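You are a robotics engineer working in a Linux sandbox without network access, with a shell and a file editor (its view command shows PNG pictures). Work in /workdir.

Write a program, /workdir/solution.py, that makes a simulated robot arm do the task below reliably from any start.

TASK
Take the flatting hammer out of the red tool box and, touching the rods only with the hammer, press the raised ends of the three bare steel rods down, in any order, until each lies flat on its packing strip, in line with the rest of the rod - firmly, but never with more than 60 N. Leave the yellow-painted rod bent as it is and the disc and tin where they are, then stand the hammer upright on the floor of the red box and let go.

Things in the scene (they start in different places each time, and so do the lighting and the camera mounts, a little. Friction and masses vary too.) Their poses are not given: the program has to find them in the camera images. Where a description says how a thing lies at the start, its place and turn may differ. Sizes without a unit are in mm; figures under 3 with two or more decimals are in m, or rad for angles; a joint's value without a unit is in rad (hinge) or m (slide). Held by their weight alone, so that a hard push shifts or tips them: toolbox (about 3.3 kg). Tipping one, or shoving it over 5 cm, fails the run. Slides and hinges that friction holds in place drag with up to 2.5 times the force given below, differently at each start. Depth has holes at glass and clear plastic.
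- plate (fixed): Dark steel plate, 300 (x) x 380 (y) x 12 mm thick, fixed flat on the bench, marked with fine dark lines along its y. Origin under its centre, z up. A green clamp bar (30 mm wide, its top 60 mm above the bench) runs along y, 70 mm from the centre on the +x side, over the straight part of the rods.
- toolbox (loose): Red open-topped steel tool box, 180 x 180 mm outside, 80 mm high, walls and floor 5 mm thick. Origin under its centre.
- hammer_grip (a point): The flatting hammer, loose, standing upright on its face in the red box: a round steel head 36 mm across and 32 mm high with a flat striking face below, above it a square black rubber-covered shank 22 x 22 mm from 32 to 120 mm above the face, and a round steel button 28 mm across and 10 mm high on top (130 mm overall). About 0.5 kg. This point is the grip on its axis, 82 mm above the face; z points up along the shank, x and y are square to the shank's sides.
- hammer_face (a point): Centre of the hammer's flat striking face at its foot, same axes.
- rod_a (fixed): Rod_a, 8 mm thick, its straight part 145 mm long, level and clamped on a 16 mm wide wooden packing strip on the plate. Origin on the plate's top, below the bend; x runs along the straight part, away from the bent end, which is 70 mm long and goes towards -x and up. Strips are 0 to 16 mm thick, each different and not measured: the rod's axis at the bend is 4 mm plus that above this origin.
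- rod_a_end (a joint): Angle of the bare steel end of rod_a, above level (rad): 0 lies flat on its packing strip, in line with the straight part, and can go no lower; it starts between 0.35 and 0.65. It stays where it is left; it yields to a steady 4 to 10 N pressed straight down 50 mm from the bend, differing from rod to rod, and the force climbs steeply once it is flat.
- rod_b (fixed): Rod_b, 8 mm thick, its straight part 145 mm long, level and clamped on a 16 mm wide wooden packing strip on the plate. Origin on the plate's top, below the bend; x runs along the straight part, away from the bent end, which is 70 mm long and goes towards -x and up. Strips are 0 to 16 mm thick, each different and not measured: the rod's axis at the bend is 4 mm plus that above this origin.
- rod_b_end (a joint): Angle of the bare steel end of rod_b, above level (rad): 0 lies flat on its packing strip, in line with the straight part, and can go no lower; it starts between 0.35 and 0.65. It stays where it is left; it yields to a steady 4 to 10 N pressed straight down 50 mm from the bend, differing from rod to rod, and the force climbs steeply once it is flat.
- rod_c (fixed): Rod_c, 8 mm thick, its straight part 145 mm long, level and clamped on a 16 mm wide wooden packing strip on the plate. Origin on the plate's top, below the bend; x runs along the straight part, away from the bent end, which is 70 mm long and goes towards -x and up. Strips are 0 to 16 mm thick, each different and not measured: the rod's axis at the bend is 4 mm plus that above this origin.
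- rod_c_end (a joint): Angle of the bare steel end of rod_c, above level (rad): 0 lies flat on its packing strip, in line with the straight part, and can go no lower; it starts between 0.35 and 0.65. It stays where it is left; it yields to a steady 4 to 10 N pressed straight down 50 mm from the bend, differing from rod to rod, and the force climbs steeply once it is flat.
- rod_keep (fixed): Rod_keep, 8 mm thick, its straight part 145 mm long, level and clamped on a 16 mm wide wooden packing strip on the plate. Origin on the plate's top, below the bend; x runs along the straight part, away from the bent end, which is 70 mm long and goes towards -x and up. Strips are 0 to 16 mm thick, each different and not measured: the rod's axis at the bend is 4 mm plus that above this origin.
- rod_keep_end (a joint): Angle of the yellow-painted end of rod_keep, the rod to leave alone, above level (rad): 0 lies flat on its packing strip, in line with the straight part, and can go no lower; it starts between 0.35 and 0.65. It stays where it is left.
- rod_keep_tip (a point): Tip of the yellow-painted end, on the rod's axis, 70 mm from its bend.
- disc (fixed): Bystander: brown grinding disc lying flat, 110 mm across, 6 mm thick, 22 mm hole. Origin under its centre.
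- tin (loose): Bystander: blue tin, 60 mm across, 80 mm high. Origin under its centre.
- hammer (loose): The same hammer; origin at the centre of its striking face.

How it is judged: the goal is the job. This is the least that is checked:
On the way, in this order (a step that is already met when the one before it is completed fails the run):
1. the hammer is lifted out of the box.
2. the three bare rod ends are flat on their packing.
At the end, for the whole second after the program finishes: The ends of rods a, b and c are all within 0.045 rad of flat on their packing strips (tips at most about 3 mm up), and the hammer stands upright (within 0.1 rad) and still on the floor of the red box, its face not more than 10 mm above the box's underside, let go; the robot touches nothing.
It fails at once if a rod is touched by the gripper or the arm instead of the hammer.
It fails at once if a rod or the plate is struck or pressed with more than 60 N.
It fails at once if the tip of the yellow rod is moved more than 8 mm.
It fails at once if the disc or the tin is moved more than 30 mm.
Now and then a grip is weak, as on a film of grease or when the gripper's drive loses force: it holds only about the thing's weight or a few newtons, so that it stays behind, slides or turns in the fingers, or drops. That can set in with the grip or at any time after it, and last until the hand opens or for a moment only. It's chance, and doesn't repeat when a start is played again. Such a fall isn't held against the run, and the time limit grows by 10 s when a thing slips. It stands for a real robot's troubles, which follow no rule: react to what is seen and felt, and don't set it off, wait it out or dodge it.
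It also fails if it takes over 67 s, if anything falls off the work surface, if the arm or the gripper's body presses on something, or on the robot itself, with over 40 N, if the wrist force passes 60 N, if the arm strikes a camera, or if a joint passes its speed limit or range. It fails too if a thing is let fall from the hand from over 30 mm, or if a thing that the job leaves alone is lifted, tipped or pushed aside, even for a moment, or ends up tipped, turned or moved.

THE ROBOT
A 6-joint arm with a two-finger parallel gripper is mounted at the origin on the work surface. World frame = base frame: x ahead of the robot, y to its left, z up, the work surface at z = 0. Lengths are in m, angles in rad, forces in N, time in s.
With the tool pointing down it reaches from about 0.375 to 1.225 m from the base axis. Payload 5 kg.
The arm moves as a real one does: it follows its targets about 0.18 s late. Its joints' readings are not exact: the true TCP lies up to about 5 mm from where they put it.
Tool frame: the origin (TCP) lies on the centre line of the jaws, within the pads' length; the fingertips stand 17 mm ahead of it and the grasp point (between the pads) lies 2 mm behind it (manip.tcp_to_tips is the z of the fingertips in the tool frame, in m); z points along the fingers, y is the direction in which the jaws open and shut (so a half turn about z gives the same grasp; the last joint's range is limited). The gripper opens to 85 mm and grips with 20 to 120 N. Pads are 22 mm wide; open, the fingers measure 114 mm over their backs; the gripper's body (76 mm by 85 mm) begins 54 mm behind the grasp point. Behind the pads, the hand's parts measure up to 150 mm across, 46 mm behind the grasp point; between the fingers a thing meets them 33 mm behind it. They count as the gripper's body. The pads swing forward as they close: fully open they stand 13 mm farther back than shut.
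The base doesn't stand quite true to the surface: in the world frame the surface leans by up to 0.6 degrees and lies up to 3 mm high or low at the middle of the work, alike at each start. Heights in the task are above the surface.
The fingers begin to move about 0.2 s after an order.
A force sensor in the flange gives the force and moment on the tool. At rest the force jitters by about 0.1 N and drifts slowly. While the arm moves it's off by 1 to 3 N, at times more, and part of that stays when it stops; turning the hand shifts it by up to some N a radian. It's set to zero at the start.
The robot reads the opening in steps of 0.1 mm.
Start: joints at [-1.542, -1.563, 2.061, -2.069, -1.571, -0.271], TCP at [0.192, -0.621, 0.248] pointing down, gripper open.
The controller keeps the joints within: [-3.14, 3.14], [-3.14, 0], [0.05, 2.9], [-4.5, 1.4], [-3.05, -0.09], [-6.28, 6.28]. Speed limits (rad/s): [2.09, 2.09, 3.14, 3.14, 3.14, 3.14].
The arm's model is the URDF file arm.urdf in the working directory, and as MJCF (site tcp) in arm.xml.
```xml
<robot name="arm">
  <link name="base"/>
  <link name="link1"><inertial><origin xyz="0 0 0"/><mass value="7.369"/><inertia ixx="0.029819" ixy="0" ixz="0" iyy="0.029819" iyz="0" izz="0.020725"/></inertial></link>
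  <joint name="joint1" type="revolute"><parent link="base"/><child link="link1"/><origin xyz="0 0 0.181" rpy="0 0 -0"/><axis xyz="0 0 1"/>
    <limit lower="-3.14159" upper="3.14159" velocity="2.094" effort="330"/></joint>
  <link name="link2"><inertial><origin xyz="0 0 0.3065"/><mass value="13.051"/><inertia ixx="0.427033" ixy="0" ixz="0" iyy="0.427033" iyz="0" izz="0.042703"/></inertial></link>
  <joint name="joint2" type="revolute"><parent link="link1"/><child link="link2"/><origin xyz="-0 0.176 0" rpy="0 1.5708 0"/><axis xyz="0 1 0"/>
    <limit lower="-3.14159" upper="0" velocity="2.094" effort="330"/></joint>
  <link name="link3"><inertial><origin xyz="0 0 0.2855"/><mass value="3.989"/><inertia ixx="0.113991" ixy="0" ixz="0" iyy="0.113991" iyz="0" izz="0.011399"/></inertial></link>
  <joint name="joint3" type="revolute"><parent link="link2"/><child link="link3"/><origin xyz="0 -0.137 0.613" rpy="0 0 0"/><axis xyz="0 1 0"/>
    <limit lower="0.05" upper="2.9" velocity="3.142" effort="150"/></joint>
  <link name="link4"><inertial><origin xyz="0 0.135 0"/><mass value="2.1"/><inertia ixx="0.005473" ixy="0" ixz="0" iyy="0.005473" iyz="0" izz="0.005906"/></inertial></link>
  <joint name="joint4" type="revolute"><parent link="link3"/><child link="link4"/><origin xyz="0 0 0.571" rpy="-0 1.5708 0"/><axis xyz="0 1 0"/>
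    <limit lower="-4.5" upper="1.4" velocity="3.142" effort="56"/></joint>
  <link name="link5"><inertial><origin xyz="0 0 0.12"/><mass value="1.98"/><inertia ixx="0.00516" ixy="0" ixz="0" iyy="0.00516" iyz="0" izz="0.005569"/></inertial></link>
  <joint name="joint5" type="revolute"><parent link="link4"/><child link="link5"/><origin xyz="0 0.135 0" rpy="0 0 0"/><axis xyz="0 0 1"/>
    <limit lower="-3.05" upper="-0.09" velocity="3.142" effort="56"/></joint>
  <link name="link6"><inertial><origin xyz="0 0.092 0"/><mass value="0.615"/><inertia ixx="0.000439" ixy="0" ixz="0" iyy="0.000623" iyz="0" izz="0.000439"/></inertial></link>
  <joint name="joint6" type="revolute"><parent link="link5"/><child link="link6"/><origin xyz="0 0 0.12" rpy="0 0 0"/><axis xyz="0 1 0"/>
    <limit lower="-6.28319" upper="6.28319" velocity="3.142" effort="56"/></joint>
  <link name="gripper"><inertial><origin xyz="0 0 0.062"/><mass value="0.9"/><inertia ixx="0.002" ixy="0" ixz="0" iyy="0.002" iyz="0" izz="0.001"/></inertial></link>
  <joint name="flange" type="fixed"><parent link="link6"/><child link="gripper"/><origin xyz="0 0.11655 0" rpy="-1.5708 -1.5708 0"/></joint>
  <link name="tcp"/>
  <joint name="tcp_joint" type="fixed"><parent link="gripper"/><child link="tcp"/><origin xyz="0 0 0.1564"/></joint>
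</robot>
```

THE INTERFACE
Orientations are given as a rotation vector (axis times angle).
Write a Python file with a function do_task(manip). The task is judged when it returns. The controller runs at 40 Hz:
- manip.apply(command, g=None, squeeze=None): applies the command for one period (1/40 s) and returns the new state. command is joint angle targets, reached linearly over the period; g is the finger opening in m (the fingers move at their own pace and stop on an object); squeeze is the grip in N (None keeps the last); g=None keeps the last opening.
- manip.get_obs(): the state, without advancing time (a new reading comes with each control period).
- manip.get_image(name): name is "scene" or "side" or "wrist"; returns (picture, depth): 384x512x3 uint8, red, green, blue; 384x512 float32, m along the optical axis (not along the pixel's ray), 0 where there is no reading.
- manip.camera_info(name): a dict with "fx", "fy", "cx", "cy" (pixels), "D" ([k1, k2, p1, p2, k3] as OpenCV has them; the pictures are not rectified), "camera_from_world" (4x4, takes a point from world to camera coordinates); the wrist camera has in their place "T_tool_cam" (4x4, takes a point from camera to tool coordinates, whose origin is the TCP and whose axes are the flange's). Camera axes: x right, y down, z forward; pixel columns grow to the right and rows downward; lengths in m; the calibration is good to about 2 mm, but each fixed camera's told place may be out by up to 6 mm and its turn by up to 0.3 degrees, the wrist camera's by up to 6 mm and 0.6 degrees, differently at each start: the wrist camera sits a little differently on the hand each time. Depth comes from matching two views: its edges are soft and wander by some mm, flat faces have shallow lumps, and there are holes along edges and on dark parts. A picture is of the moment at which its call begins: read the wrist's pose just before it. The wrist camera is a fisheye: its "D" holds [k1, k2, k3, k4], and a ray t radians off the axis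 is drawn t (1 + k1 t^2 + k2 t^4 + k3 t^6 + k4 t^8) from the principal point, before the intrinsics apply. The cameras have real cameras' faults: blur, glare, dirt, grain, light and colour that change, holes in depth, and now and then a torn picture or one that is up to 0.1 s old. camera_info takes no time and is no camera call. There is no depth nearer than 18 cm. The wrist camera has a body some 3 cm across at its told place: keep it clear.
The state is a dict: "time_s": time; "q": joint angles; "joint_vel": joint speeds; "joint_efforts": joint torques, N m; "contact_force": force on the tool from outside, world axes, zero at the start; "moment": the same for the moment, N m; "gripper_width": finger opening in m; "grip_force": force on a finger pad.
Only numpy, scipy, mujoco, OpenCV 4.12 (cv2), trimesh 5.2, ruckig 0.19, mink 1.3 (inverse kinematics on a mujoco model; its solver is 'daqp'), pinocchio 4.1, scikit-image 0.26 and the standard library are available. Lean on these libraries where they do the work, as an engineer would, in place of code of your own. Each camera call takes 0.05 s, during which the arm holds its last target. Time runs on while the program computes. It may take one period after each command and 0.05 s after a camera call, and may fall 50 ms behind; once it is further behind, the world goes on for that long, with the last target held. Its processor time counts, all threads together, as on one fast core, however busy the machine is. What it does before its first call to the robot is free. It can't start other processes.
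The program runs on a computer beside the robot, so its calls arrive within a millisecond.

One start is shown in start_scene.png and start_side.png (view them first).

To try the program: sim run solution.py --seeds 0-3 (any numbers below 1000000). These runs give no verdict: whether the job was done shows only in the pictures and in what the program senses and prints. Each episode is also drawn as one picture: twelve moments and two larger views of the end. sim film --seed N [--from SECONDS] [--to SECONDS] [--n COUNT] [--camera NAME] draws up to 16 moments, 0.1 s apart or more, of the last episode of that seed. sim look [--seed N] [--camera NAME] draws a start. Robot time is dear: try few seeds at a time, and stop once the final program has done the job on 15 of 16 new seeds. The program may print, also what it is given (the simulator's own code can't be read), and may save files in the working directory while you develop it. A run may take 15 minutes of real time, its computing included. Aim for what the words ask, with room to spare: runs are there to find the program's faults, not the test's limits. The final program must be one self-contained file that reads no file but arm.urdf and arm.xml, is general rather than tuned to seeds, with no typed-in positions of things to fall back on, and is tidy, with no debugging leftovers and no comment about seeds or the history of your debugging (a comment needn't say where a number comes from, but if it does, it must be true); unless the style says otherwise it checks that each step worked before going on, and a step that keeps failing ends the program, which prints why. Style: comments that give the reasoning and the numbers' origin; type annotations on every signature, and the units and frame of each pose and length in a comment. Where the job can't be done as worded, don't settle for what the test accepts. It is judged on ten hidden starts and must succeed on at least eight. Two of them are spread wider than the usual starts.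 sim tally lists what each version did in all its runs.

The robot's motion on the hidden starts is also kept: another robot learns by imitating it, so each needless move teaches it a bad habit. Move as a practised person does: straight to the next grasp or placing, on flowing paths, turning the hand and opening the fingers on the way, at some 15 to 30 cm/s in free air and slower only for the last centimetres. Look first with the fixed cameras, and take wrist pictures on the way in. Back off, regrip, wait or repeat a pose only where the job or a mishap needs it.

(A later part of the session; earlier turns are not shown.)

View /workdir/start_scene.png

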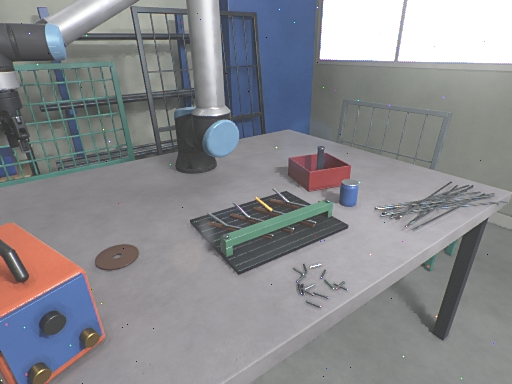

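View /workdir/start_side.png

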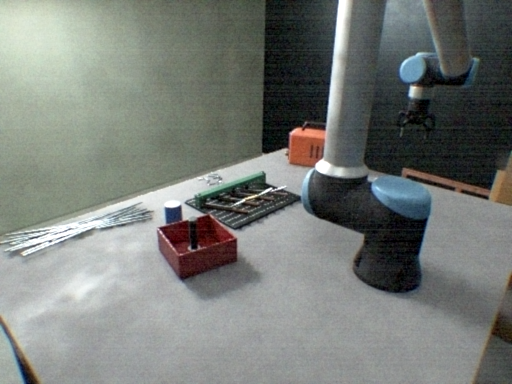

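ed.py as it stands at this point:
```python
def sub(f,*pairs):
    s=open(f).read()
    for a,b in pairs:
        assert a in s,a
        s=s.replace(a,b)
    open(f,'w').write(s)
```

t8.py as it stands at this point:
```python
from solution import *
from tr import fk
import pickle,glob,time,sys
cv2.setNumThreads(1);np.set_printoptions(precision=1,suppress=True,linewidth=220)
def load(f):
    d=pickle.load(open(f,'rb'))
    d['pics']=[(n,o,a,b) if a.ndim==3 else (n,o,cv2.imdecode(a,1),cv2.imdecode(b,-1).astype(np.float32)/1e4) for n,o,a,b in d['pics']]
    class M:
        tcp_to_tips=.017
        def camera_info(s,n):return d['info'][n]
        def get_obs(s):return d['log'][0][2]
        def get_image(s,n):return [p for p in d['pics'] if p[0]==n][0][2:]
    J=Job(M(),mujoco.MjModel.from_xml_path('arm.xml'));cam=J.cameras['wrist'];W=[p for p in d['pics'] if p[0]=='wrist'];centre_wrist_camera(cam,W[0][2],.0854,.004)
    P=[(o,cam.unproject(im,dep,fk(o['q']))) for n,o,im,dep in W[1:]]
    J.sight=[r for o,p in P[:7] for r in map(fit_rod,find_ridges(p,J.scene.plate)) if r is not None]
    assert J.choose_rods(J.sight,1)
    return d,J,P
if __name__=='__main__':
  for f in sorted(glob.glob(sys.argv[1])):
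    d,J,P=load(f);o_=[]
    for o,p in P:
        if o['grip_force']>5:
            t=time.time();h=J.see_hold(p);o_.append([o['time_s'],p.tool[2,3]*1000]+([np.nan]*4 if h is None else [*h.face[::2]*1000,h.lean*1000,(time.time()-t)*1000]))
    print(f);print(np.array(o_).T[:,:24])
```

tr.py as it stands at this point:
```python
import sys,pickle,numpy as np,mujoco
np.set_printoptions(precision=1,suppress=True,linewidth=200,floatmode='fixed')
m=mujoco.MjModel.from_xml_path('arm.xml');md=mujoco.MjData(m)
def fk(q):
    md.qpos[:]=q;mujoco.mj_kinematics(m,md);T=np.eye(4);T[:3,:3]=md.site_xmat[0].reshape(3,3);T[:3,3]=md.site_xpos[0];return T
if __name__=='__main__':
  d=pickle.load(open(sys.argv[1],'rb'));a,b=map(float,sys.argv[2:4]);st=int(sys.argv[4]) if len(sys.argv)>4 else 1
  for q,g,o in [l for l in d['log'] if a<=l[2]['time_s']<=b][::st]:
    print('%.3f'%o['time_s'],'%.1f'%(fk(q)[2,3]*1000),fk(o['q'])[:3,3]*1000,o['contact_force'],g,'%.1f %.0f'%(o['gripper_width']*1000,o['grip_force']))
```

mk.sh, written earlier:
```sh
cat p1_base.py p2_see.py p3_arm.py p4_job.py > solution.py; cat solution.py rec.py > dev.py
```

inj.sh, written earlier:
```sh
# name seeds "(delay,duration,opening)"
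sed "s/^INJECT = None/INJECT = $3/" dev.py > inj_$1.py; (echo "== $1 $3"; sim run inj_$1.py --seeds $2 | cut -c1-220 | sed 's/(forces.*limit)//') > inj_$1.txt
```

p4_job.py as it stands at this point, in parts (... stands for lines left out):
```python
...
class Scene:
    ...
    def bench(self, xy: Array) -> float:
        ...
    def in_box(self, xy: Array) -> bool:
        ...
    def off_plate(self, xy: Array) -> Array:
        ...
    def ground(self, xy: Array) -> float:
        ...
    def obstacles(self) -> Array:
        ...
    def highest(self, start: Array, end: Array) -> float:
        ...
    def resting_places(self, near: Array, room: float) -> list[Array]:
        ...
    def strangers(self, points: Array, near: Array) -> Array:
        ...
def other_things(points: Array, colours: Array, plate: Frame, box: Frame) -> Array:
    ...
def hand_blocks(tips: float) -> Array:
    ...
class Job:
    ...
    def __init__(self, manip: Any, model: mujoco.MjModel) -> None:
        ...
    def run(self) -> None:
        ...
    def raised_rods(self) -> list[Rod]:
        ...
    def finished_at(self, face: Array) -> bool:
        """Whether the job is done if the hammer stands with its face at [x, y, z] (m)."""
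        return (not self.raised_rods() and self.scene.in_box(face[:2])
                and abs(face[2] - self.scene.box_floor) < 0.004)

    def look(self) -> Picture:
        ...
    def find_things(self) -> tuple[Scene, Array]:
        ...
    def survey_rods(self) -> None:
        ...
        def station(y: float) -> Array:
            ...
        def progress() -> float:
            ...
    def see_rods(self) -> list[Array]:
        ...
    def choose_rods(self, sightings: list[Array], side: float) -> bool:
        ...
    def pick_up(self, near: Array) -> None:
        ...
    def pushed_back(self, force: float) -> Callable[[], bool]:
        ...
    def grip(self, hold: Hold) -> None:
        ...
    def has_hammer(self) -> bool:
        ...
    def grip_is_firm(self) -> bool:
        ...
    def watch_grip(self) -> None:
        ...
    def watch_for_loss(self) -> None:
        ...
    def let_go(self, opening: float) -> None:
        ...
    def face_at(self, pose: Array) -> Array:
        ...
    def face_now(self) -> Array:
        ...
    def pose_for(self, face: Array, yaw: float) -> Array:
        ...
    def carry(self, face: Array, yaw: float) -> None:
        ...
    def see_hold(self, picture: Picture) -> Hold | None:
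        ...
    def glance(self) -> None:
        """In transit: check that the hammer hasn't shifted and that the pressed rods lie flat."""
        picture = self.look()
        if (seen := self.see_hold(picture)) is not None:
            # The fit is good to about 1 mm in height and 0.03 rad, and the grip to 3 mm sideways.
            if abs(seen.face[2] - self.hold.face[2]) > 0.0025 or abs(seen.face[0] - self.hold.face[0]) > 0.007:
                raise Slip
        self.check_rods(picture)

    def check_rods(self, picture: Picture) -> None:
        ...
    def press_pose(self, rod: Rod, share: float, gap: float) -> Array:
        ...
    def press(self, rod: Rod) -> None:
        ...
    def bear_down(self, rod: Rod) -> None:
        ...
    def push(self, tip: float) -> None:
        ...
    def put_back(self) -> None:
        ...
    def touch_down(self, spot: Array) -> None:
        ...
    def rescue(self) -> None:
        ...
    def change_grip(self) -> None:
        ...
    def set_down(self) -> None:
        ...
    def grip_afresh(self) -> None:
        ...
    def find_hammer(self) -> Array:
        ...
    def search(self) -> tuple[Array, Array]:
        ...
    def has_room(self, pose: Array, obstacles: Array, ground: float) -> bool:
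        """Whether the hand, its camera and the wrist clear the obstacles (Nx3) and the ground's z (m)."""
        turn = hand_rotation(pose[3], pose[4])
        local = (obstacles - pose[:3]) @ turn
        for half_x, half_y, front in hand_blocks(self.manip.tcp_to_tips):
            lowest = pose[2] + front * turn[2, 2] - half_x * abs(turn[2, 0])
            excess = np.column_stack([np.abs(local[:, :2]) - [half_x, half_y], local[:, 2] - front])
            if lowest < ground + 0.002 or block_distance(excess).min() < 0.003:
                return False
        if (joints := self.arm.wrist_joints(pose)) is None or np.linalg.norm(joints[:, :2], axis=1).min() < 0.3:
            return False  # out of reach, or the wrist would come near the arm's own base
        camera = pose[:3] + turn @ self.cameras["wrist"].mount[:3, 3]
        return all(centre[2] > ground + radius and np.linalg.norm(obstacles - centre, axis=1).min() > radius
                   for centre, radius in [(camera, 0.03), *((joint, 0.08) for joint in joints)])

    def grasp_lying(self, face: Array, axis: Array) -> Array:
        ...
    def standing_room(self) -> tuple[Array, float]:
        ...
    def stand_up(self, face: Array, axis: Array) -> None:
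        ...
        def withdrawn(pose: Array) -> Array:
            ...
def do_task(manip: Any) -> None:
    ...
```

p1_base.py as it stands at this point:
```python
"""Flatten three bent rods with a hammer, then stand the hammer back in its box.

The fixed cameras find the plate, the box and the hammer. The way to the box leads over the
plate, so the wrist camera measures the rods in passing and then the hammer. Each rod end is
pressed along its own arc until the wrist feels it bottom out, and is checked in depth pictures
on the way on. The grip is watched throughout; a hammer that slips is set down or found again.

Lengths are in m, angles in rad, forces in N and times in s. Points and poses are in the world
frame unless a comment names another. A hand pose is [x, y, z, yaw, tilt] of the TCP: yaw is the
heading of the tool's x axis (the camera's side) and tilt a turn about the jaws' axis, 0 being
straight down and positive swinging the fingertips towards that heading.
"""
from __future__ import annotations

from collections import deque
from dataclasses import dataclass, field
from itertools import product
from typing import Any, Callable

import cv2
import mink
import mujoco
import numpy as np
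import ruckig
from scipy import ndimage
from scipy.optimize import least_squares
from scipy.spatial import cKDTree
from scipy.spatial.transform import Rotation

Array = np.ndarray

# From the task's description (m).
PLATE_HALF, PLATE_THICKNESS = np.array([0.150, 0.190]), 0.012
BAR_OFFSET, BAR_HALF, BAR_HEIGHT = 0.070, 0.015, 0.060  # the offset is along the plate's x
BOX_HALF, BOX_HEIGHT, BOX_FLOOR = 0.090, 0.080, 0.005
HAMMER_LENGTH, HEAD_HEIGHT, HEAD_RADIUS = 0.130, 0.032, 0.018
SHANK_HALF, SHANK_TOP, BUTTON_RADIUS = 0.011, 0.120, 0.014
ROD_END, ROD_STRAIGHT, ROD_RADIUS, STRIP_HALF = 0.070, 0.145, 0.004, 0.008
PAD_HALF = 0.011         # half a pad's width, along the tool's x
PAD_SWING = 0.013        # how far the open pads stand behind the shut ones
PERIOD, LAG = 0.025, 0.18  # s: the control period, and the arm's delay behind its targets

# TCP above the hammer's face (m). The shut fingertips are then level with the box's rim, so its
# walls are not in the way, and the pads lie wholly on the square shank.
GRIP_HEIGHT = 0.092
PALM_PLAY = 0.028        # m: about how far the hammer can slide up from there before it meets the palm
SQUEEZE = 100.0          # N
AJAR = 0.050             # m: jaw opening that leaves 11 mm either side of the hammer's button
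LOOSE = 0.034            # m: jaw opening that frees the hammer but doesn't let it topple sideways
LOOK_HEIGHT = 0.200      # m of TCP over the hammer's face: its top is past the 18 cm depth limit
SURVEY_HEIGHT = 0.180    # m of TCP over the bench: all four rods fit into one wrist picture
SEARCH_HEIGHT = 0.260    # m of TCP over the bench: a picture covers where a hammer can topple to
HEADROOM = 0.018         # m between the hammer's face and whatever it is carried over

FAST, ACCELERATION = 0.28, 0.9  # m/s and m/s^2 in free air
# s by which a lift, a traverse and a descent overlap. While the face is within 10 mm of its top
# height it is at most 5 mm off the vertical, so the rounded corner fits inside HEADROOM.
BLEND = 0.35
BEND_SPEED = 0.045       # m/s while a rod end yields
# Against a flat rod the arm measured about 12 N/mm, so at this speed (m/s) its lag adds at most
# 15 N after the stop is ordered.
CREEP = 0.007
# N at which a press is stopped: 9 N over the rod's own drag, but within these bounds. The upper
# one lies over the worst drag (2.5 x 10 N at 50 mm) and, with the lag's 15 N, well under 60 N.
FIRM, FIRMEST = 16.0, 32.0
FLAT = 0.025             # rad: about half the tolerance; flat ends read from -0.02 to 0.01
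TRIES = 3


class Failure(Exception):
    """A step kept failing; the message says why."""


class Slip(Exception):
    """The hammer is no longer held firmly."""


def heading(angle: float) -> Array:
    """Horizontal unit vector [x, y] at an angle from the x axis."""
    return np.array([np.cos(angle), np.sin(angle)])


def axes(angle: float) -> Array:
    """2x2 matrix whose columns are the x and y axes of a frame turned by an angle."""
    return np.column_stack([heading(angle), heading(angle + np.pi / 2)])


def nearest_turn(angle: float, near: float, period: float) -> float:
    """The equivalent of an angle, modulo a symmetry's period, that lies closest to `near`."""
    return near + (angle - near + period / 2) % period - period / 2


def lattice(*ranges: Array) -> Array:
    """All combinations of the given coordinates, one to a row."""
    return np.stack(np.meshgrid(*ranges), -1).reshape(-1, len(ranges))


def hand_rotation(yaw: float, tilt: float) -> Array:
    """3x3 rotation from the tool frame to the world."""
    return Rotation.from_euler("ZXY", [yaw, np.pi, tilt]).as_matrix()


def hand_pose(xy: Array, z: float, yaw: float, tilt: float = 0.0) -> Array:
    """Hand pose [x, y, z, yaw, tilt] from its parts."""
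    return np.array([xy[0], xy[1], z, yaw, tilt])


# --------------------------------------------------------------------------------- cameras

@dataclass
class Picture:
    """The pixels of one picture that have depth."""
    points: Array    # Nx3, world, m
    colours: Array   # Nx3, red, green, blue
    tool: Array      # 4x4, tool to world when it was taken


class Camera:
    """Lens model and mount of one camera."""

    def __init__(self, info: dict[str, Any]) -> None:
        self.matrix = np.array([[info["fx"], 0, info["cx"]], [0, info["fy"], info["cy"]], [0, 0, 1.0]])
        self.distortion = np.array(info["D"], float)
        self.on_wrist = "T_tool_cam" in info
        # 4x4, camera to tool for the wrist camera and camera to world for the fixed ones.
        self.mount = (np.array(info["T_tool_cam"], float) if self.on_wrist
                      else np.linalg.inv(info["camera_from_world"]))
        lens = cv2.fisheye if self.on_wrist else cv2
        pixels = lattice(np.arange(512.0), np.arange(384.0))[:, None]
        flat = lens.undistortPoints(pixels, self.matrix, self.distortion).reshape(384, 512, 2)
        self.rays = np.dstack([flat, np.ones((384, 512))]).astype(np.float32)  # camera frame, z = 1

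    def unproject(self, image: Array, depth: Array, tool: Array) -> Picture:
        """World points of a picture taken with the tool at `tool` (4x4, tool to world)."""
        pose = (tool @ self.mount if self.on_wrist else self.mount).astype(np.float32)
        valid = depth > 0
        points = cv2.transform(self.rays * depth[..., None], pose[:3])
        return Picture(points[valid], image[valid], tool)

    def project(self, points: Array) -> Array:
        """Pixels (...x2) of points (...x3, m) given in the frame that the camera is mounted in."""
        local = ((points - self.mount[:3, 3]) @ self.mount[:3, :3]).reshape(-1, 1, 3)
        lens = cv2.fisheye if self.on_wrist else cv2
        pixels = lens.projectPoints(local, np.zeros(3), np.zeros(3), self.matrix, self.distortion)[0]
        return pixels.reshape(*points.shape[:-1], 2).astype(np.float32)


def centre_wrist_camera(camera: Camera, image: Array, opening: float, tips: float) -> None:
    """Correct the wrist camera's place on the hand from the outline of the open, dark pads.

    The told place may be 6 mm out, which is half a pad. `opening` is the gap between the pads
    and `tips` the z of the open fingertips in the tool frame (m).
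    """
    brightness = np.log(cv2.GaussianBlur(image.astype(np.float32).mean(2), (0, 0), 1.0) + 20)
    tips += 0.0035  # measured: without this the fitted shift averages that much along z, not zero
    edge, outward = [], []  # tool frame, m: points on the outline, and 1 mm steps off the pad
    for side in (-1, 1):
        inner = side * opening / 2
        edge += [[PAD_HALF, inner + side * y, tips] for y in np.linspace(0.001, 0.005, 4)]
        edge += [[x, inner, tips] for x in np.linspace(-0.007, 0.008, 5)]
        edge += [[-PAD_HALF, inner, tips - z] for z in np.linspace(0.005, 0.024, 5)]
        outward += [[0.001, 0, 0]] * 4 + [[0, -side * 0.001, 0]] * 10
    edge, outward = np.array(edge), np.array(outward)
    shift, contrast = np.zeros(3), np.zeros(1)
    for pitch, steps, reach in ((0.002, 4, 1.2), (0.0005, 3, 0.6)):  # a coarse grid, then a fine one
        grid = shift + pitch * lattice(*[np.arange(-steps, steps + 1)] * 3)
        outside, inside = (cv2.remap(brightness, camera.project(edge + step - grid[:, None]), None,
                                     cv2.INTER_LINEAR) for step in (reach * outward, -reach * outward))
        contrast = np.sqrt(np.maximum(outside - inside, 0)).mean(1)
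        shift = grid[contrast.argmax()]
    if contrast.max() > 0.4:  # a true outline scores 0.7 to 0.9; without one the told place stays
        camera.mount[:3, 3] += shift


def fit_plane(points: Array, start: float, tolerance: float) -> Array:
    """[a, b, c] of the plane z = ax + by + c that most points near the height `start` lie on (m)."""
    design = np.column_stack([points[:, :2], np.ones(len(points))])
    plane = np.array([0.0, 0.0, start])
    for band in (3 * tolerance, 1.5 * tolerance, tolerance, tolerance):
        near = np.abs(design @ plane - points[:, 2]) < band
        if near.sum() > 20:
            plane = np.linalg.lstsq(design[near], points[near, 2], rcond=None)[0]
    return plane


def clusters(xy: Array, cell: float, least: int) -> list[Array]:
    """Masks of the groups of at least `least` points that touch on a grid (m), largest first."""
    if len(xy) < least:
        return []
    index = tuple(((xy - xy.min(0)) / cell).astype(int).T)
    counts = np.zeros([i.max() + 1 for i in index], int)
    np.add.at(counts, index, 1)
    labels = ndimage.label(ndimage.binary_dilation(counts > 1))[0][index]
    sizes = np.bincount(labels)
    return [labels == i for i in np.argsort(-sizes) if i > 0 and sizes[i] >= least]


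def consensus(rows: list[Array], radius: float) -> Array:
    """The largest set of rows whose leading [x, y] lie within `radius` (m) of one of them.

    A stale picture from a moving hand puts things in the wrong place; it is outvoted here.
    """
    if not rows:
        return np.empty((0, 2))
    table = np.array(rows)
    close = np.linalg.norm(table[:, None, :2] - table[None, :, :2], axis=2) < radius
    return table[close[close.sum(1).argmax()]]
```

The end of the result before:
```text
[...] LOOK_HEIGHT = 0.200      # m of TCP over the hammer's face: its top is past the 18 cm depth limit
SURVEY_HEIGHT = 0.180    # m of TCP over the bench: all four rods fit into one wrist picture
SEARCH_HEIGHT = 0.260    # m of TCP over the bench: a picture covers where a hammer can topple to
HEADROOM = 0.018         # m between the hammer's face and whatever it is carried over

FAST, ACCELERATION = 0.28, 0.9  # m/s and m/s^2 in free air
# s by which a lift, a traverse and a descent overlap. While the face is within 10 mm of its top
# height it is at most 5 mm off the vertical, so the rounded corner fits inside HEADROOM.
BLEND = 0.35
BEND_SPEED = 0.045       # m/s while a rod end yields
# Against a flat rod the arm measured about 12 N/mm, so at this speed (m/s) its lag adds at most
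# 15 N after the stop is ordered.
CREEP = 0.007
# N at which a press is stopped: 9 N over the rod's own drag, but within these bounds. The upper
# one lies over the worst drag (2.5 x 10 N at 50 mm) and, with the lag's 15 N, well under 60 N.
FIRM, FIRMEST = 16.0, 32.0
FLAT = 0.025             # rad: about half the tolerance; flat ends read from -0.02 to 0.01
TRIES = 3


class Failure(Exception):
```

```bash
cd /workdir; python - <<'E'
from ed import sub
sub('p4_job.py',('''        """Whether the job is done if the hammer stands with its face at [x, y, z] (m)."""
        return (not self.raised_rods() and self.scene.in_box(face[:2])
                and abs(face[2] - self.scene.box_floor) < 0.004)
''','''        """Whether the job is done if the hammer stands upright with its face at [x, y, z] (m)."""
        return not self.raised_rods() and self.scene.in_box(face[:2])  # only the floor can carry it there
'''),("# The fit is good to about 1 mm in height and 0.03 rad, and the grip to 3 mm sideways.","# A sound grip reads within 1.5 mm of the expected height and 3 mm sideways."))
sub('p1_base.py',("averages that much along z","averages about that along z"))
E
sh mk.sh; rm data/run_*; sh inj.sh c 20 "(11.0,0.4,0.025)"; sh inj.sh d 21 "(1.3,0.4,0.025)"; sh inj.sh e 22 "(3.6,99,0.022)"; cat inj_[cde].txt
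```

```text
== c (11.0,0.4,0.025)
seed 20: ran (19.71 s, 0.33 s of it while the program computed)
  peaks : {'wrist_N': 24.11, 'joint_speed': 0.36}
  printed:
      press 8.2-9.5 angle 0.42 stop 1.9 mm at 26 N, mid-drag 16
      press 10.3-11.7 angle 0.39 stop 0.7 mm at 18 N, mid-drag 8
      press 12.6-14.2 angle 0.46 stop 0.2 mm at 23 N, mid-drag 12
    The hammer slipped at 16.6 s.
    Done: the hammer stands in the box; the rod ends read -0.006, -0.011, -0.012 (rad).
    data/run_16464459558.pkl stalls [] WEAK at 16.62
seed 20 drawn, picture: /workdir/pics/film_52_20.png
1 run
== d (1.3,0.4,0.025)
seed 21: ran (11.17 s, 0.23 s of it while the program computed)
  peaks : {'wrist_N': 8.34, 'joint_speed': 0.46}
  printed:
    The hammer slipped at 7.7 s.
    The hammer has fallen over; standing it up at 9.6 s.
    Stopped: the hammer fell where the fingers can't reach it without touching something.
    data/run_16485993444.pkl stalls [] WEAK at 7.67
seed 21 drawn, picture: /workdir/pics/film_53_21.png
1 run
== e (3.6,99,0.022)
seed 22: ran (24.72 s, 0.35 s of it while the program computed)
  peaks : {'wrist_N': 22.95, 'joint_speed': 0.4}
  printed:
      press 9.4-10.6 angle 0.52 stop 8.8 mm at 18 N, mid-drag 4
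    The hammer slipped in a press at 10.6 s.
      landed -0.3 mm, tilt 0.00, face [0.    0.    0.101] at [ 0.637 -0.319  0.009] 0.020672
      press 14.6-16.0 angle 0.38 stop 0.9 mm at 22 N, mid-drag 11
      press 17.1-18.6 angle 0.47 stop 1.2 mm at 24 N, mid-drag 13
      landed 1.6 mm, tilt 0.00, face [0.    0.    0.092] at [0.524 0.417 0.005] 0.020672
    Done: the hammer stands in the box; the rod ends read -0.007, -0.007, -0.012 (rad).
    data/run_16531441503.pkl stalls [] WEAK at 9.78
seed 22 drawn, picture: /workdir/pics/film_54_22.png
1 run
```

```bash
cd /workdir; python - <<'E'
from t8 import *
d,J,P=load('data/run_16485993444.pkl');o,p=P[-1];S=J.scene.strangers(p.points[::2],p.tool[:2,3]);f=find_loose_hammer(S);print(f[0]*1000,f[1]*100,J.scene.box.local(f[0][:2])*1000,J.scene.box.local((f[0]+.13*f[1])[:2])*1000,J.scene.ground(f[0][:2]))
cv2.imwrite('v.png',cv2.resize(d['pics'][-1][2][...,::-1],None,fx=1.6,fy=1.6))
E
python tr.py data/run_16531441503.pkl 9.6 11 3
```

View /workdir/v.png

```text
[422.6 121.5  17.1] [-58.8 -80.5  -7.8] [-259.1 -117.5] [-380.0  -70.8] -0.0020981654980632156
9.600 161.3 [ 570.9 -294.5  169.6] [ 2.5 -0.5 -5.3] 0.0 20.7 98
9.675 158.0 [ 570.6 -296.3  165.5] [ 2.9  0.1 -5.4] 0.0 20.7 98
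9.750 154.8 [ 570.0 -297.4  161.9] [ 2.1 -0.6 -4.7] 0.0 20.7 98
9.825 151.6 [ 569.4 -298.2  158.6] [ 2.4 -0.5  0.2] 0.0 22.0 0
9.900 148.5 [ 568.8 -298.9  155.6] [ 3.5  1.0 -0.9] 0.0 22.0 1
9.975 147.0 [ 568.0 -299.5  152.4] [ 3.6  0.4 -1.0] 0.0 22.0 1
10.050 144.9 [ 567.2 -300.0  149.7] [ 3.1  0.2 -0.4] 0.0 22.0 1
10.125 141.3 [ 566.4 -300.5  147.5] [ 3.7  1.2 -0.8] 0.0 22.0 2
10.200 138.0 [ 565.6 -301.1  144.9] [ 4.0  0.8 -1.1] 0.0 22.0 1
10.275 134.7 [ 564.9 -301.6  141.9] [ 3.6  0.2 -1.0] 0.0 22.0 1
10.350 131.4 [ 564.2 -302.1  138.7] [ 2.9  0.1 -1.1] 0.0 22.0 1
10.425 128.3 [ 563.5 -302.5  135.4] [2.5 0.8 0.3] 0.0 22.0 2
10.500 127.2 [ 562.9 -303.0  132.4] [2.4 1.2 2.4] 0.0 22.0 3
10.575 126.6 [ 562.6 -303.6  130.2] [-0.6  0.2 12.7] 0.0 22.0 6
10.650 130.2 [ 562.6 -304.0  129.4] [-1.0  1.5 18.4] 0.034 22.0 10
10.725 130.2 [ 562.4 -303.9  129.7] [1.4 0.7 6.6] 0.034 22.0 6
10.800 130.2 [ 562.1 -303.8  129.9] [3.0 0.1 0.7] 0.034 24.5 0
10.875 130.2 [ 562.0 -303.7  130.0] [ 2.7 -0.1  0.7] 0.034 33.6 0
10.950 130.2 [ 562.0 -303.6  130.1] [3.2 0.1 0.6] 0.0 34.0 0
```

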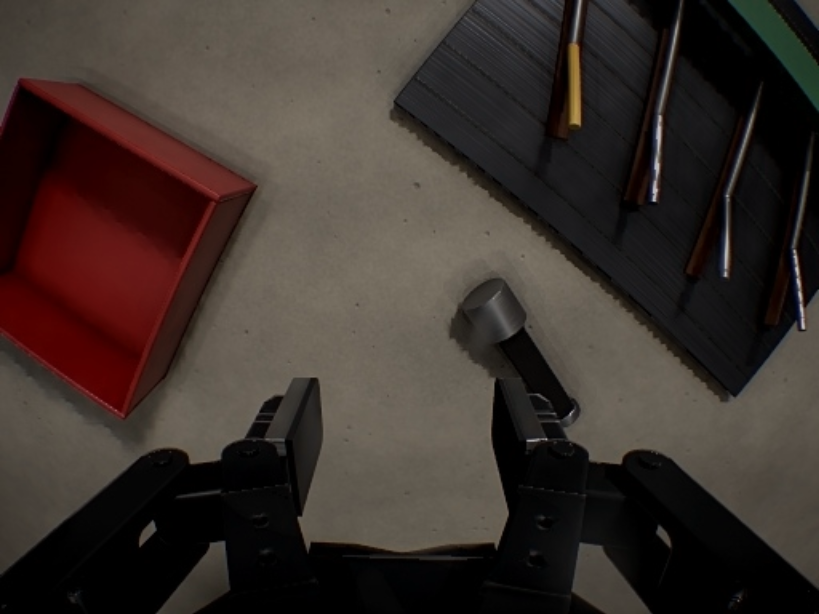

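```bash
cd /workdir; python - <<'E'
from ed import sub
sub('p4_job.py',('''        if (joints := self.arm.wrist_joints(pose)) is None or np.linalg.norm(joints[:, :2], axis=1).min() < 0.3:
            return False  # out of reach, or the wrist would come near the arm's own base
''','''        # The wrist may come as near to the shoulder as it does pointing down at the arm's least reach.
        joints, shoulder = self.arm.wrist_joints(pose), self.arm.commanded.model.body("link1").pos
        if joints is None or np.linalg.norm(joints - shoulder, axis=1).min() < 0.24:
            return False
'''))
E
sh mk.sh; python - <<'E'
from t8 import *
d,J,P=load('data/run_16485993444.pkl');o,p=P[-1];f=find_loose_hammer(J.scene.strangers(p.points[::2],p.tool[:2,3]))
w=J.arm.wrist_joints(np.array([.375,0,.02,0,0]));print(None if w is None else np.linalg.norm(w-[0,0,.181],axis=1)*1000)
t=time.time();print(J.grasp_lying(*f)*1000,time.time()-t)
E
sh inj.sh d 21 "(1.3,0.4,0.025)"; cat inj_d.txt
```

```text
[243.1 296.4 391.4]
[  368.5    47.5    22.0 -2201.7    -0.0] 0.040509700775146484
== d (1.3,0.4,0.025)
seed 21: ran (15.32 s, 0.47 s of it while the program computed)
  peaks : {'wrist_N': 20.7, 'joint_speed': 0.46}
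  printed:
    The hammer slipped at 7.7 s.
    The hammer has fallen over; standing it up at 9.6 s.
    Stopped: there is no room to stand the hammer up.
    data/run_16586962084.pkl stalls [(9.6, 0.058)] WEAK at 7.67
seed 21 drawn, picture: /workdir/pics/film_55_21.png
1 run
```

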